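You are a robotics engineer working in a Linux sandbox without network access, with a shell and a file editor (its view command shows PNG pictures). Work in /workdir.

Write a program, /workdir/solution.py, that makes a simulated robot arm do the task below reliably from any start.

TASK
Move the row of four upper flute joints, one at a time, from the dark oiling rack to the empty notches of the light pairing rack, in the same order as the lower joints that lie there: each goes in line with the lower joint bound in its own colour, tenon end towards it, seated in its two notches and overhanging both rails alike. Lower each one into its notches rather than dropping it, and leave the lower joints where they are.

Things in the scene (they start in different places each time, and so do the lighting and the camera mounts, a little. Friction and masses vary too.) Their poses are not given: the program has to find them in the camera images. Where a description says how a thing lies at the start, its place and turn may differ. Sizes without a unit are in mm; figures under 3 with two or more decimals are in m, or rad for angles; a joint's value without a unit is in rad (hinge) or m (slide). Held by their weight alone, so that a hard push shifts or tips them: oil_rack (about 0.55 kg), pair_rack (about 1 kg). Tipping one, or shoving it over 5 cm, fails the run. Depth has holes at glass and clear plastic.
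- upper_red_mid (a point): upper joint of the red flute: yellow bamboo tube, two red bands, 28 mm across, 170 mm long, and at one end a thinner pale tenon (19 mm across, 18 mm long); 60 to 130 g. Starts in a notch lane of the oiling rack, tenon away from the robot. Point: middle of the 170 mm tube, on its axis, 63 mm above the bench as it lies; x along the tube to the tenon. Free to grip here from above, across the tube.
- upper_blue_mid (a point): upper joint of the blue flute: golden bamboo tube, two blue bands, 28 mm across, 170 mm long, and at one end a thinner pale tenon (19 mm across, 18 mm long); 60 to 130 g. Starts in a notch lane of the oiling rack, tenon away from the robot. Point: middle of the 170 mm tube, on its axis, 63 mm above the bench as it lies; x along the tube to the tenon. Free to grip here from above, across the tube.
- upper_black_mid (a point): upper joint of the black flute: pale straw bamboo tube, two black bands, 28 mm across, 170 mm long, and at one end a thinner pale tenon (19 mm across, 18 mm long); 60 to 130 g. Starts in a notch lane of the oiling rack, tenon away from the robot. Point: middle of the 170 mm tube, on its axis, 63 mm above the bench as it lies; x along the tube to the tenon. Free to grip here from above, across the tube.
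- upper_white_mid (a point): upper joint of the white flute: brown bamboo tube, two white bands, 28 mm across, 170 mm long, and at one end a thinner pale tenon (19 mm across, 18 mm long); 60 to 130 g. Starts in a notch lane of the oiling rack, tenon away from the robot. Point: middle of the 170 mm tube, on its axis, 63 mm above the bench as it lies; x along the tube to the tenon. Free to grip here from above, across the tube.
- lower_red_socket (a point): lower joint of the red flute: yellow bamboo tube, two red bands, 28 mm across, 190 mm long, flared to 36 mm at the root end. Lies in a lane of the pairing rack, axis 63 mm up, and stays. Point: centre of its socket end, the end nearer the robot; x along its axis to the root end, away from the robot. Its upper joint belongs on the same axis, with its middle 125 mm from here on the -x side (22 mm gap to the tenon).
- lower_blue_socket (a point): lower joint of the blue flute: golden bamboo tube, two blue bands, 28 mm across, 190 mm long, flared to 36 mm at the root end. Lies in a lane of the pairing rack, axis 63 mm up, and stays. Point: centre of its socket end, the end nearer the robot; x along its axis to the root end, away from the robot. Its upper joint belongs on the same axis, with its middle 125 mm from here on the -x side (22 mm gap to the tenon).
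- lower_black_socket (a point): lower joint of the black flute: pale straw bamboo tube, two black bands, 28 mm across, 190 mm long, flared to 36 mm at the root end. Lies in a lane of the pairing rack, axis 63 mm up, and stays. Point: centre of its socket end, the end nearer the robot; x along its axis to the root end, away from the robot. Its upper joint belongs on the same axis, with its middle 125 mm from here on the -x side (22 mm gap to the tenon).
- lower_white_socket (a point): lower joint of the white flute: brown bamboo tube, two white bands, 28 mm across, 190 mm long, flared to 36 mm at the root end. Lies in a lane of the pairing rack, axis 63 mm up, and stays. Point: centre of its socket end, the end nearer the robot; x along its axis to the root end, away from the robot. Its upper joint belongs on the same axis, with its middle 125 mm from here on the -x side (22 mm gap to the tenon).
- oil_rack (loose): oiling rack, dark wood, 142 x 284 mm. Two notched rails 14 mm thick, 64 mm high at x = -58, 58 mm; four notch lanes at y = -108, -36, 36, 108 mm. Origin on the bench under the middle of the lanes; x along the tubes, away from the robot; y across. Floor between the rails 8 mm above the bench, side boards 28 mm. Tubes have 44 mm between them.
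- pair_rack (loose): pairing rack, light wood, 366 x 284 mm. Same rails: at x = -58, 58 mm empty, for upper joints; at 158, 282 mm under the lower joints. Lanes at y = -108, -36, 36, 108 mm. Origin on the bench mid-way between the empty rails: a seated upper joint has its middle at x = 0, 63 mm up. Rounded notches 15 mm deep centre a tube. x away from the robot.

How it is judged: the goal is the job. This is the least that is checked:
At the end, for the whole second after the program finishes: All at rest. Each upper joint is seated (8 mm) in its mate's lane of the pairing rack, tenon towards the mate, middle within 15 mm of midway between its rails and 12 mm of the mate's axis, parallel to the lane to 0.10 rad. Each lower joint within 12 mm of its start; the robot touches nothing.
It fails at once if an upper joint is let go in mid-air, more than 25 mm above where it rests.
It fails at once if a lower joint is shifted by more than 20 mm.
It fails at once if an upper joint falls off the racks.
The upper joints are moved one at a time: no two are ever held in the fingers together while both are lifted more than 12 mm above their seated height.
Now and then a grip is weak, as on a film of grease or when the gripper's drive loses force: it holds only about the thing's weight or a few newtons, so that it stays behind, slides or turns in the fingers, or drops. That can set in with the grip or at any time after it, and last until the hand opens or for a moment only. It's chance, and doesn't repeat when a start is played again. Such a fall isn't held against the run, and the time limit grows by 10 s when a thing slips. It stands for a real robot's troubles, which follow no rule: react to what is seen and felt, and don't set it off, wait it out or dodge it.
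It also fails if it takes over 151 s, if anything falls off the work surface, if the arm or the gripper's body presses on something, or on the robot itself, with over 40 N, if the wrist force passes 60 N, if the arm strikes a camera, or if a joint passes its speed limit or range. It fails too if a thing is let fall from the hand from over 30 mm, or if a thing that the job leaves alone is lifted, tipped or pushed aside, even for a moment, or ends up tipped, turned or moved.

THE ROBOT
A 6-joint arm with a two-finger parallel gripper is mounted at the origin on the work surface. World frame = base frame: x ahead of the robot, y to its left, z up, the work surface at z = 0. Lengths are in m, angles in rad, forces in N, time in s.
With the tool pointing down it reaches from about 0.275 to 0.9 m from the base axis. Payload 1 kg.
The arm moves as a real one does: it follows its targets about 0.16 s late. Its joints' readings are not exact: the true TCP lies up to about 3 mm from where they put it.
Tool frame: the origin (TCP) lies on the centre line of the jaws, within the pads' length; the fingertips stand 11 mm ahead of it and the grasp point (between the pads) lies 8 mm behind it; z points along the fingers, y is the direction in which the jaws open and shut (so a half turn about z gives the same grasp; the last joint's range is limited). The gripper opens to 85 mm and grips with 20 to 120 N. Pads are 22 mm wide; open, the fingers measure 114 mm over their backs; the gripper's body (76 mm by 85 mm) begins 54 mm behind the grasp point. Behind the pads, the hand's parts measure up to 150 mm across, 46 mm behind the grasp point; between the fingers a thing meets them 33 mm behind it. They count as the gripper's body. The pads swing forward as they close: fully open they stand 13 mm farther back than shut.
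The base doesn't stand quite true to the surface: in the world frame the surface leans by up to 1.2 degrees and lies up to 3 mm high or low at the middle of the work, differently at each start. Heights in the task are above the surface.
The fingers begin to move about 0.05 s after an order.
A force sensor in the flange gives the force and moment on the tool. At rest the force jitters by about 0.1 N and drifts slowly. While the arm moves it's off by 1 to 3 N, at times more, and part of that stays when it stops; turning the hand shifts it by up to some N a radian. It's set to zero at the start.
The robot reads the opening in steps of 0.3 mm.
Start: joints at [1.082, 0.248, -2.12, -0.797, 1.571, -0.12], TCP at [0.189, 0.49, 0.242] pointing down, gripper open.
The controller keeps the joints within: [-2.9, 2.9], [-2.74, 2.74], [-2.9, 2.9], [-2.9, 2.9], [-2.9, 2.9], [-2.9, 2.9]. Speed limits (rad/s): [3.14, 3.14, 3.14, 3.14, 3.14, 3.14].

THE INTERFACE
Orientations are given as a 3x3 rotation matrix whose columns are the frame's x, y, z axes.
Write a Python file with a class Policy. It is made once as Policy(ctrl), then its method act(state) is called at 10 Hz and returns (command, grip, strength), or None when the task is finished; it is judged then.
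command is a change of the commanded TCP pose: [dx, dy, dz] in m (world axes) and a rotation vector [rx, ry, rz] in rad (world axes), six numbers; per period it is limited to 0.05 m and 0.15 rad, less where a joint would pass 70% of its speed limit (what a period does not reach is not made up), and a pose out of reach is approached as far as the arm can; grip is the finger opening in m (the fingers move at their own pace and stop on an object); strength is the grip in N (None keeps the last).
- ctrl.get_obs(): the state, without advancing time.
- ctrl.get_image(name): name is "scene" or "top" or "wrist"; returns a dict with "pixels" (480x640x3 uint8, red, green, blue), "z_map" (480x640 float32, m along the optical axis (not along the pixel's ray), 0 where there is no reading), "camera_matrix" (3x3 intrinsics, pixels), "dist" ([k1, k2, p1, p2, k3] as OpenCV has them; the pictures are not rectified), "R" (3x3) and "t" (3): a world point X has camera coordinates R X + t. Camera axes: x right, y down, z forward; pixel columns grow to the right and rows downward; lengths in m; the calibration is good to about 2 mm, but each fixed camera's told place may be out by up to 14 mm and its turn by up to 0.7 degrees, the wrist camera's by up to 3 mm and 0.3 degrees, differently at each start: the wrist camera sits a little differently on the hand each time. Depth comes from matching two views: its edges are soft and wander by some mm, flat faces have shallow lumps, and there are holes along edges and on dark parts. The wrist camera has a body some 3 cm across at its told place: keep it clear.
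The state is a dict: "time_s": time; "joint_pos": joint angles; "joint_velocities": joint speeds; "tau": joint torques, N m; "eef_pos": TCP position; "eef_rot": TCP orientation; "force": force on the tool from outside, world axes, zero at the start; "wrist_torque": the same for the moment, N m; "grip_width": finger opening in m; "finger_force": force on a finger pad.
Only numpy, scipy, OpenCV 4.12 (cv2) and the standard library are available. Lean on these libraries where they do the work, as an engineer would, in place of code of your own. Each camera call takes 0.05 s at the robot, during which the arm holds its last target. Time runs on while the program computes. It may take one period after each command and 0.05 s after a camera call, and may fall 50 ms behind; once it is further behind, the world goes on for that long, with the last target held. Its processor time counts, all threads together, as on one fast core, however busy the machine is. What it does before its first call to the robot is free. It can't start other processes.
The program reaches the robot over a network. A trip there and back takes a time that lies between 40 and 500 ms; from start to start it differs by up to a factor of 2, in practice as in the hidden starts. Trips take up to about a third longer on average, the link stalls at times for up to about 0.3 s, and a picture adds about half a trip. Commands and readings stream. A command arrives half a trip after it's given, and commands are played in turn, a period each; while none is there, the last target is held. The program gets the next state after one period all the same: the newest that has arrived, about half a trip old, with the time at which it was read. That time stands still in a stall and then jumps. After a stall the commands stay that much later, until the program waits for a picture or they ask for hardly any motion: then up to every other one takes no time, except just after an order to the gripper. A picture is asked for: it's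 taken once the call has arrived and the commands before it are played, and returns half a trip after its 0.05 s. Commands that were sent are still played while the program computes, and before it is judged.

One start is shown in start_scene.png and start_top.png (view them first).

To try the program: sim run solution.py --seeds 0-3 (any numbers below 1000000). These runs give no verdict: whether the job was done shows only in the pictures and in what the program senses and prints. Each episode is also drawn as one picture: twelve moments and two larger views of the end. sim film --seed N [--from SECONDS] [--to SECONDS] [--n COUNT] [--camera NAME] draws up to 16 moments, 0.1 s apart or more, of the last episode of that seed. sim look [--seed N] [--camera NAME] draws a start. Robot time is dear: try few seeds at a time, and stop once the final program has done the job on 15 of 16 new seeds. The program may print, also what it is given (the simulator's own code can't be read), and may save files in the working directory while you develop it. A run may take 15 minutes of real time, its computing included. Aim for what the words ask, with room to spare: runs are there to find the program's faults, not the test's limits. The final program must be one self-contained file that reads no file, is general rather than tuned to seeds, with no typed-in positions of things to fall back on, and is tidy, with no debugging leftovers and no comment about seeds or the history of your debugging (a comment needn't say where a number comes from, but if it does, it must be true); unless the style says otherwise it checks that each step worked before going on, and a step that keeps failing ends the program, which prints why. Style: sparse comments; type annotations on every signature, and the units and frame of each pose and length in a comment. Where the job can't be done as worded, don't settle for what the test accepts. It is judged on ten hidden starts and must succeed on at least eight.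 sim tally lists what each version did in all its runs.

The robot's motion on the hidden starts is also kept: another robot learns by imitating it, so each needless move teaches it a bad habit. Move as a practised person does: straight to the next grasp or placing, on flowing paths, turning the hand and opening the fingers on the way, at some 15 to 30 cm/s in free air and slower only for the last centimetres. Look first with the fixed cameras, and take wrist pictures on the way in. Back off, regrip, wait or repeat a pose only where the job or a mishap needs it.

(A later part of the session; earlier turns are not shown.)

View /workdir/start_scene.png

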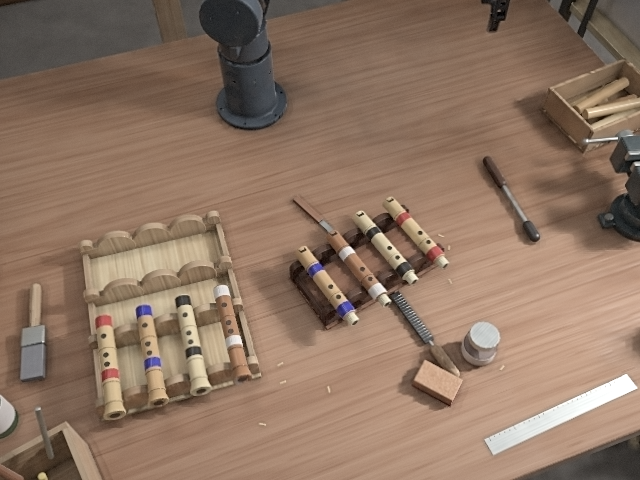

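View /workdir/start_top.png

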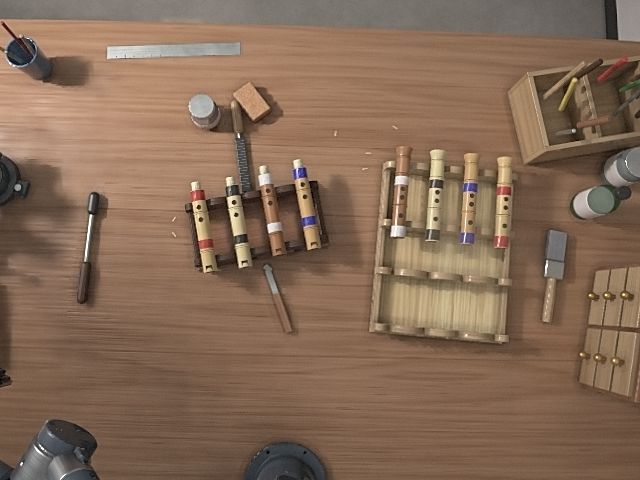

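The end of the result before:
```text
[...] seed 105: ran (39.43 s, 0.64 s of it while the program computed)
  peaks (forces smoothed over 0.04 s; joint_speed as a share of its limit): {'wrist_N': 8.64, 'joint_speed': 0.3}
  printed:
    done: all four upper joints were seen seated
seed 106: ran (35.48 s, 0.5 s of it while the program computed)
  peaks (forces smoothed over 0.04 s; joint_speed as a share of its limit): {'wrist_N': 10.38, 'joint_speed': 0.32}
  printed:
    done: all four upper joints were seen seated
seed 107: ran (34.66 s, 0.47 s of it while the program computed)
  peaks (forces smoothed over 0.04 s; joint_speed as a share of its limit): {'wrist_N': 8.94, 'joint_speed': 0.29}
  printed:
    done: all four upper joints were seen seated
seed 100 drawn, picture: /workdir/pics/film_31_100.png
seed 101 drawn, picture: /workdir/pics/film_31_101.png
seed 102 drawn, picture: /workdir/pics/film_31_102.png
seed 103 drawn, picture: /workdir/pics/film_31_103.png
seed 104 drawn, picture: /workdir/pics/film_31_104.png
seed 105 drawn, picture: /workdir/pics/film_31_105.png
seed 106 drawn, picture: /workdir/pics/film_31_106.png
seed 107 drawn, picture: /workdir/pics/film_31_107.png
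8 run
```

```bash
cd /workdir; cat > ends.py <<'E'
import cv2,sys,glob,numpy as np
o=[]
for s in range(int(sys.argv[1]),int(sys.argv[1])+8):
    im=cv2.imread(sorted(glob.glob(f'pics/film_*_{s}.png'))[-1])[675:];im=cv2.resize(im,(1000,376),interpolation=cv2.INTER_AREA);cv2.putText(im,str(s),(510,40),0,1,(0,255,0),2);o.append(im)
cv2.imwrite('pics/ends.png',np.vstack([np.hstack(o[k:k+2]) for k in range(0,8,2)]))
E
python3 ends.py 100
```

View /workdir/pics/ends.png

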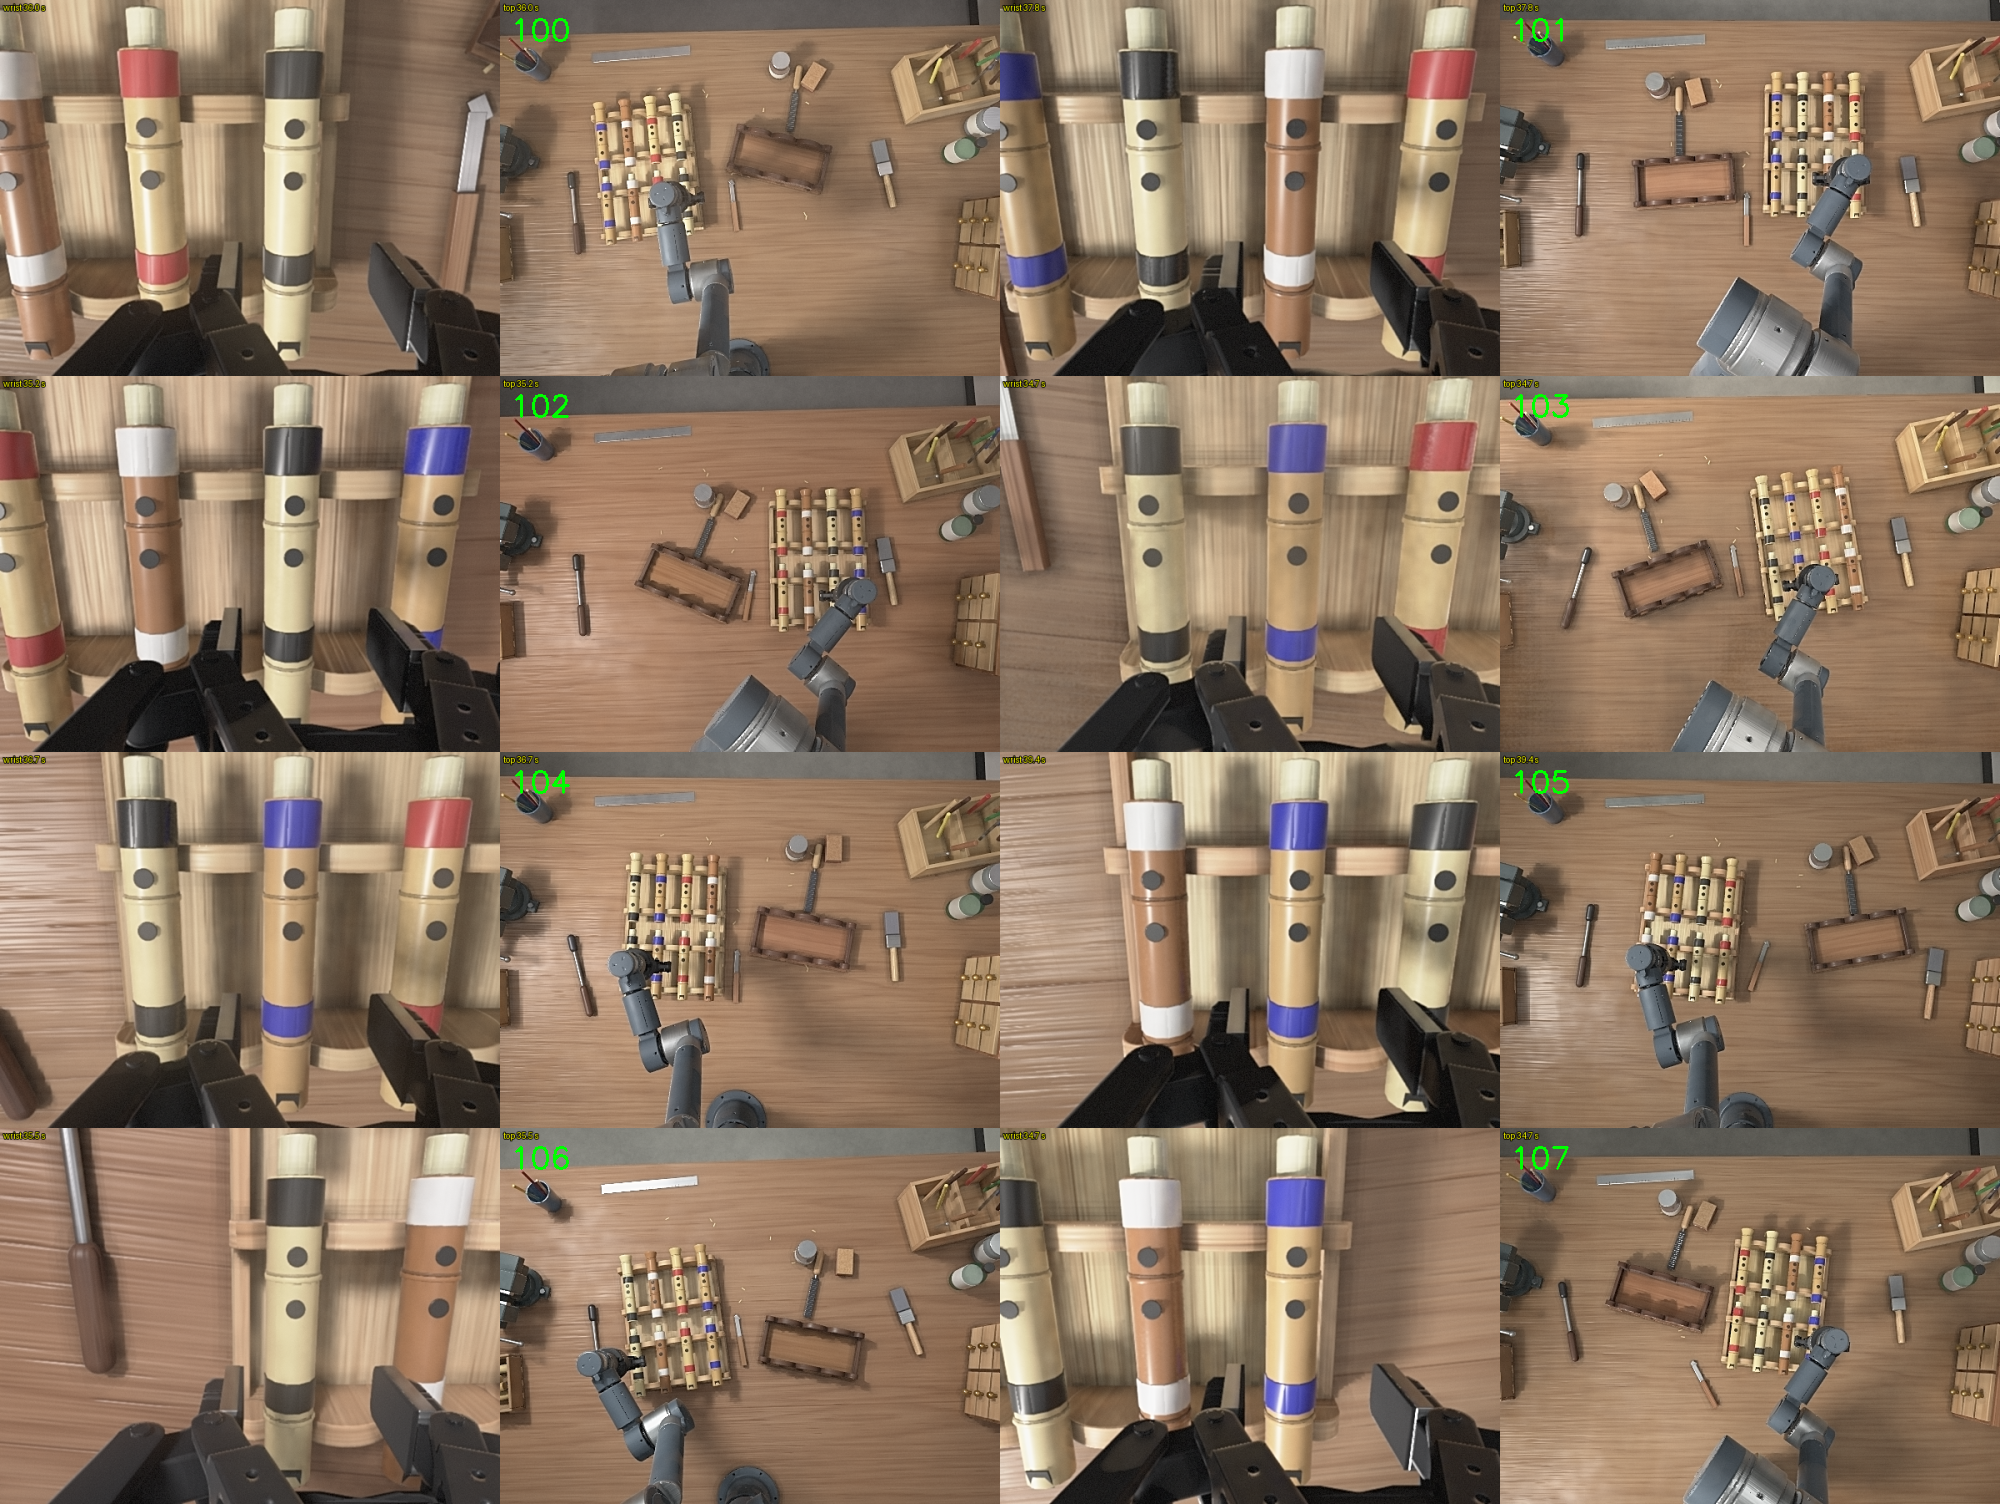

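```bash
cd /workdir; sim run solution.py --seeds 108-115 | grep -v drawn; python3 ends.py 108; sim tally
```

View /workdir/pics/ends.png

```text
seed 108: ran (36.68 s, 0.48 s of it while the program computed)
  peaks (forces smoothed over 0.04 s; joint_speed as a share of its limit): {'wrist_N': 10.35, 'joint_speed': 0.3}
  printed:
    blue joint: it slipped from the fingers
    done: all four upper joints were seen seated
seed 109: ran (37.87 s, 0.51 s of it while the program computed)
  peaks (forces smoothed over 0.04 s; joint_speed as a share of its limit): {'wrist_N': 8.63, 'joint_speed': 0.35}
  printed:
    done: all four upper joints were seen seated
seed 110: ran (36.19 s, 0.5 s of it while the program computed)
  peaks (forces smoothed over 0.04 s; joint_speed as a share of its limit): {'wrist_N': 7.81, 'joint_speed': 0.28}
  printed:
    done: all four upper joints were seen seated
seed 111: ran (36.41 s, 0.52 s of it while the program computed)
  peaks (forces smoothed over 0.04 s; joint_speed as a share of its limit): {'wrist_N': 7.45, 'joint_speed': 0.31}
  printed:
    blue joint: it slipped from the fingers
    done: all four upper joints were seen seated
seed 112: ran (43.46 s, 0.53 s of it while the program computed)
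  peaks (forces smoothed over 0.04 s; joint_speed as a share of its limit): {'wrist_N': 9.82, 'joint_speed': 0.37}
  printed:
    blue joint: it slipped from the fingers
    black joint: it slipped from the fingers
    done: all four upper joints were seen seated
seed 113: ran (35.47 s, 0.55 s of it while the program computed)
  peaks (forces smoothed over 0.04 s; joint_speed as a share of its limit): {'wrist_N': 8.88, 'joint_speed': 0.22}
  printed:
    done: all four upper joints were seen seated
seed 114: ran (34.25 s, 0.52 s of it while the program computed)
  peaks (forces smoothed over 0.04 s; joint_speed as a share of its limit): {'wrist_N': 7.14, 'joint_speed': 0.23}
  printed:
    done: all four upper joints were seen seated
seed 115: ran (37.14 s, 0.47 s of it while the program computed)
  peaks (forces smoothed over 0.04 s; joint_speed as a share of its limit): {'wrist_N': 8.6, 'joint_speed': 0.28}
  printed:
    done: all four upper joints were seen seated
8 run
version 1, probe.py: 6 runs, on seeds 0-5; peak wrist force 0 N, highest fall 0 mm, largest shift of a thing to be left alone 0 mm
version 2, probe2.py: 2 runs, on seeds 0-1; peak wrist force 1 N, highest fall 0 mm, largest shift of a thing to be left alone 0 mm
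version 3, dev.py: 2 runs, on seeds 0-1; peak wrist force 8 N, highest fall 0 mm, largest shift of a thing to be left alone 1 mm
version 4, dev.py: 6 runs, on seeds 2-7; peak wrist force 11 N, highest fall 0 mm, largest shift of a thing to be left alone 1 mm
version 5, dev.py: 1 runs, on seeds 8; peak wrist force 62 N, highest fall 99 mm, largest shift of a thing to be left alone 24 mm
version 6, dev.py: 3 runs, on seeds 8-10; peak wrist force 18 N, highest fall 112 mm, largest shift of a thing to be left alone 25 mm
version 7, dev.py: 3 runs, on seeds 9-11; peak wrist force 11 N, highest fall 112 mm, largest shift of a thing to be left alone 55 mm
version 8, solution.py as it stands: 16 runs, on seeds 100-115; peak wrist force 11 N, highest fall 0 mm, largest shift of a thing to be left alone 5 mm
```

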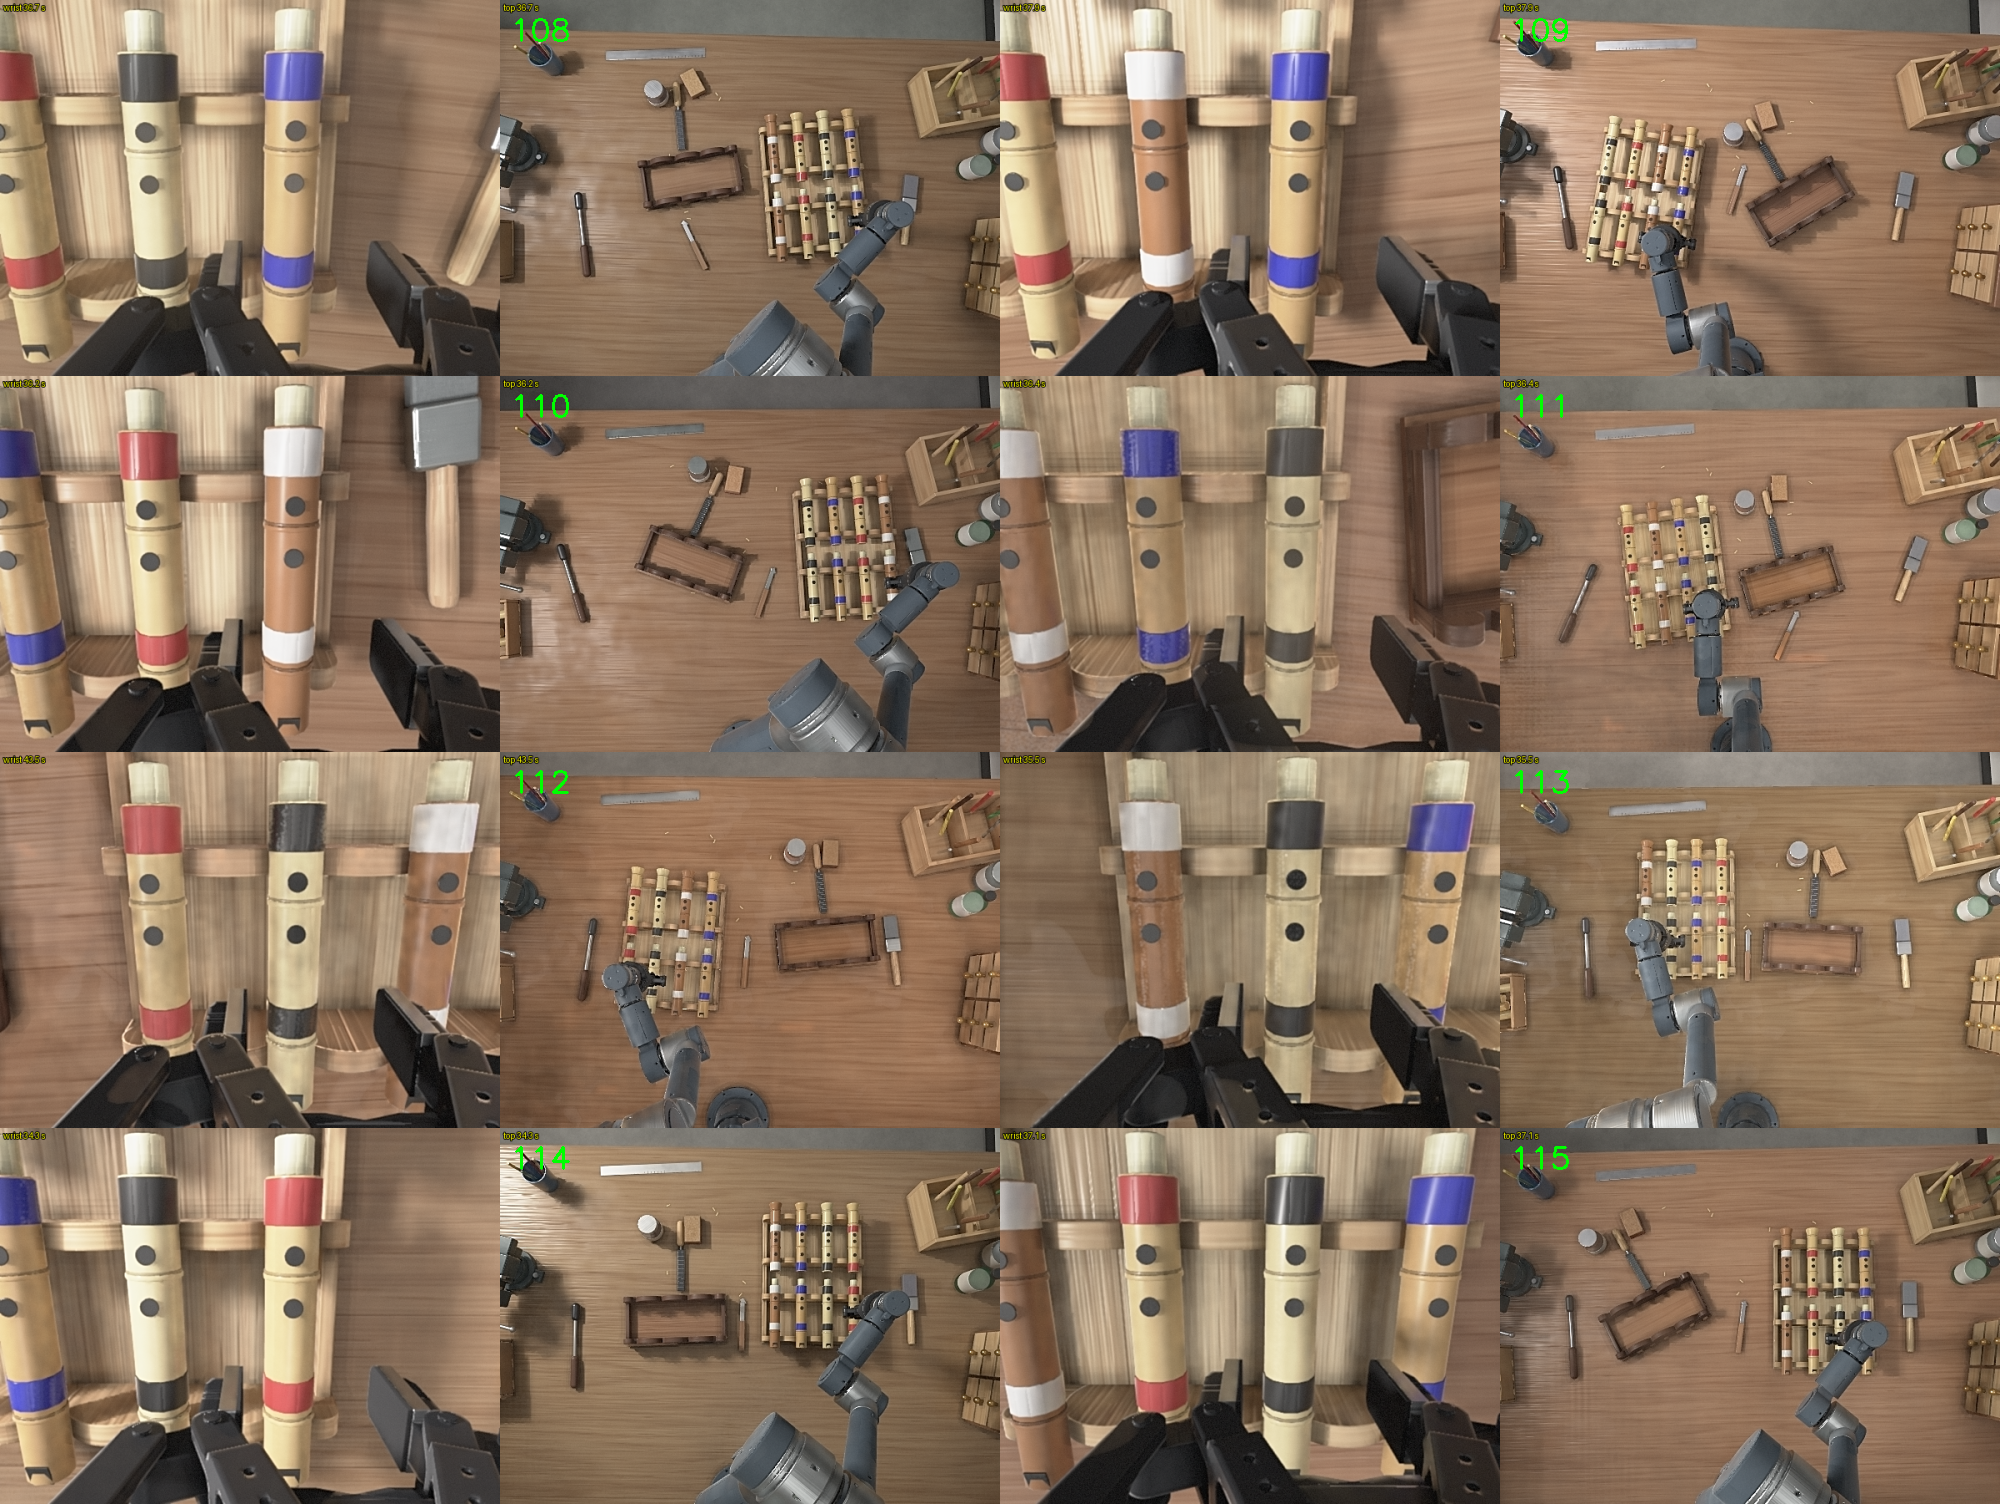

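```bash
cd /workdir; for s in 9 10 11; do sim film --seed $s --n 2 --camera top; done; python3 -c "
import cv2,glob,numpy as np
im=[cv2.imread(sorted(glob.glob(f'pics/part_*_{s}.png'))[-1]) for s in (9,10,11)];print([i.shape for i in im]);cv2.imwrite('pics/w.png',np.vstack(im))"
```

View /workdir/pics/w.png

```text
picture: /workdir/pics/part_1_9.png
picture: /workdir/pics/part_2_10.png
picture: /workdir/pics/part_3_11.png
[(450, 1200, 3), (450, 1200, 3), (450, 1200, 3)]
```

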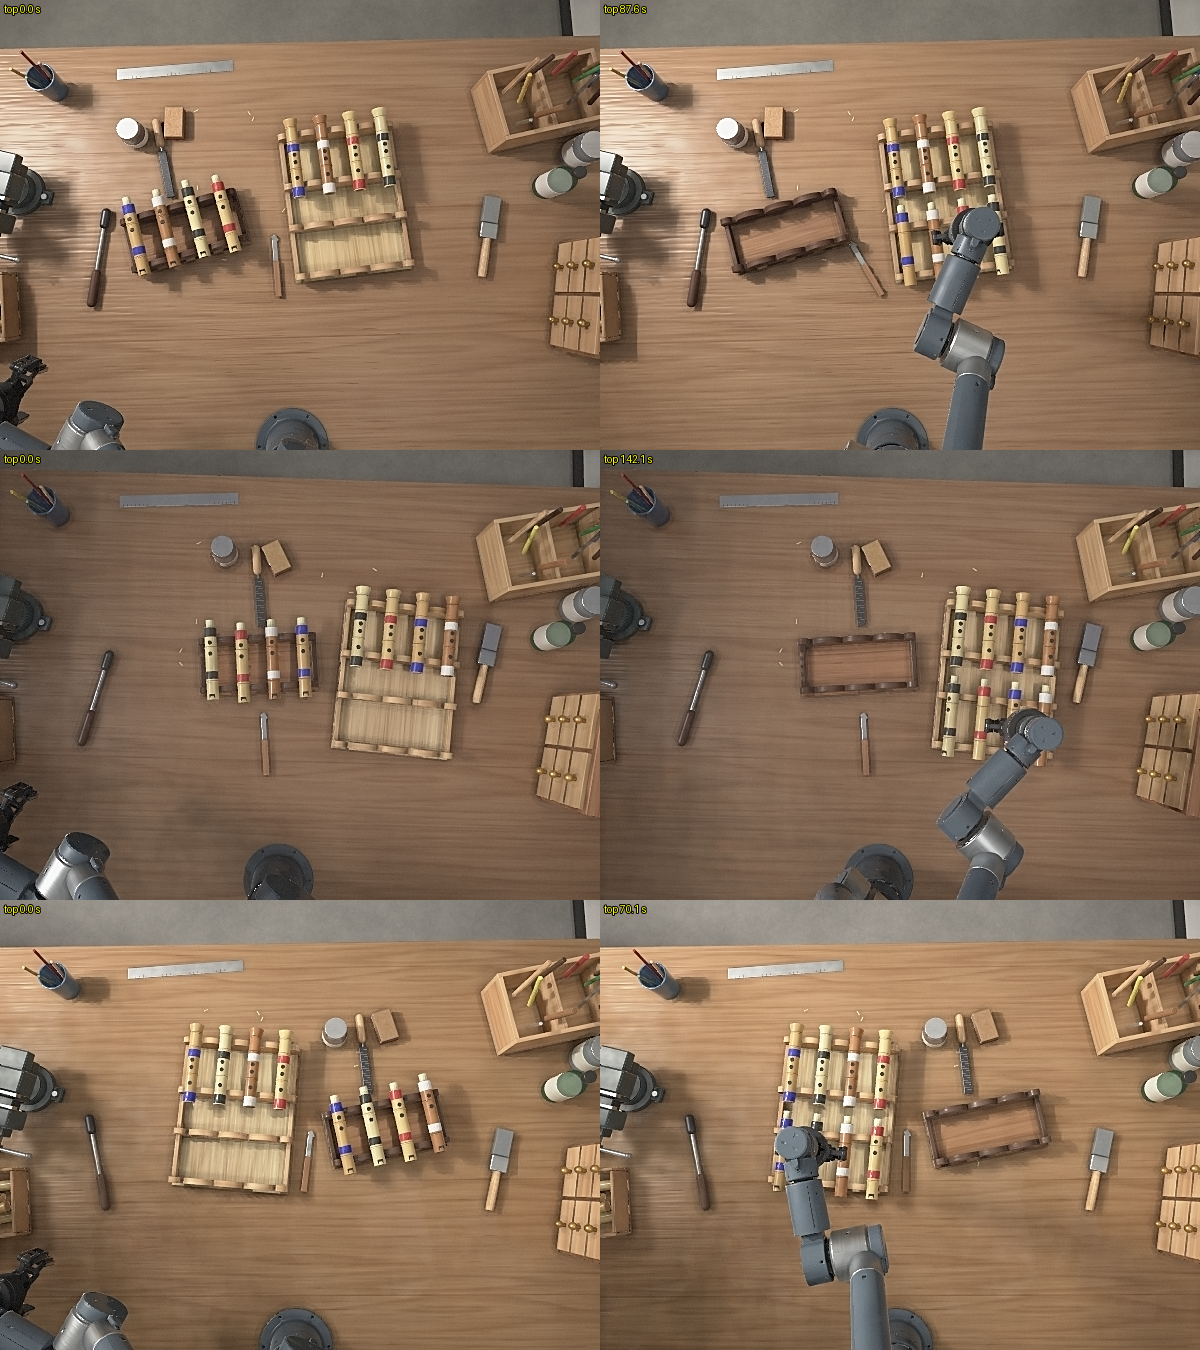

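```bash
cd /workdir; for s in $(seq 100 115); do sim film --seed $s --n 2 --camera top >/dev/null; done; python3 -c "
import cv2,glob,numpy as np
o=[]
for s in range(100,116):
    i=cv2.imread(glob.glob(f'pics/part_*_{s}.png')[-1]);a,b=[cv2.cvtColor(x,cv2.COLOR_BGR2GRAY) for x in(i[:,:600],i[:,600:])]
    d=cv2.resize(np.dstack([b,b,a])[70:330,70:520],None,fx=1.1,fy=1.1);cv2.putText(d,str(s),(5,20),0,.7,(0,255,0),2);o.append(d)
cv2.imwrite('pics/w.png',np.vstack([np.hstack(o[k:k+4]) for k in range(0,16,4)]))"
```

View /workdir/pics/w.png

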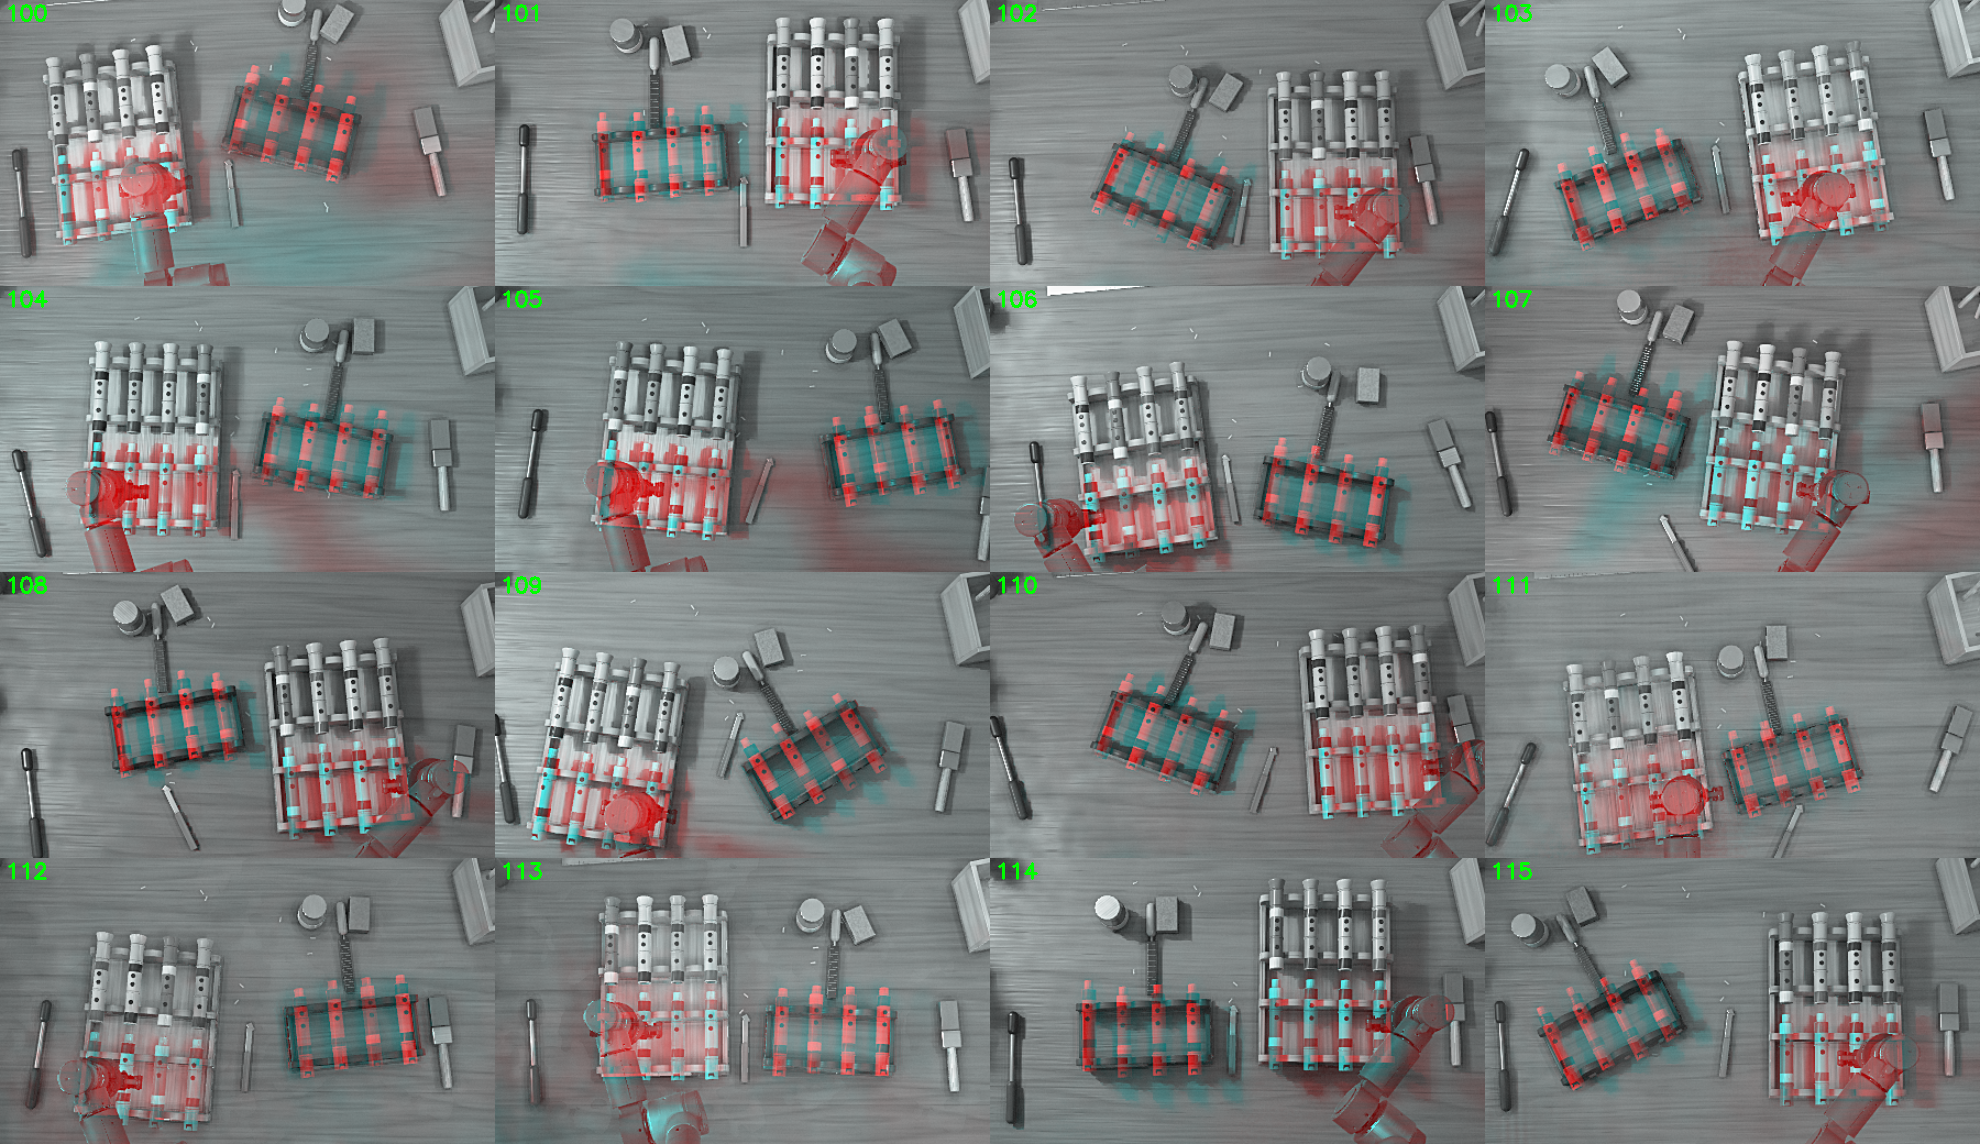

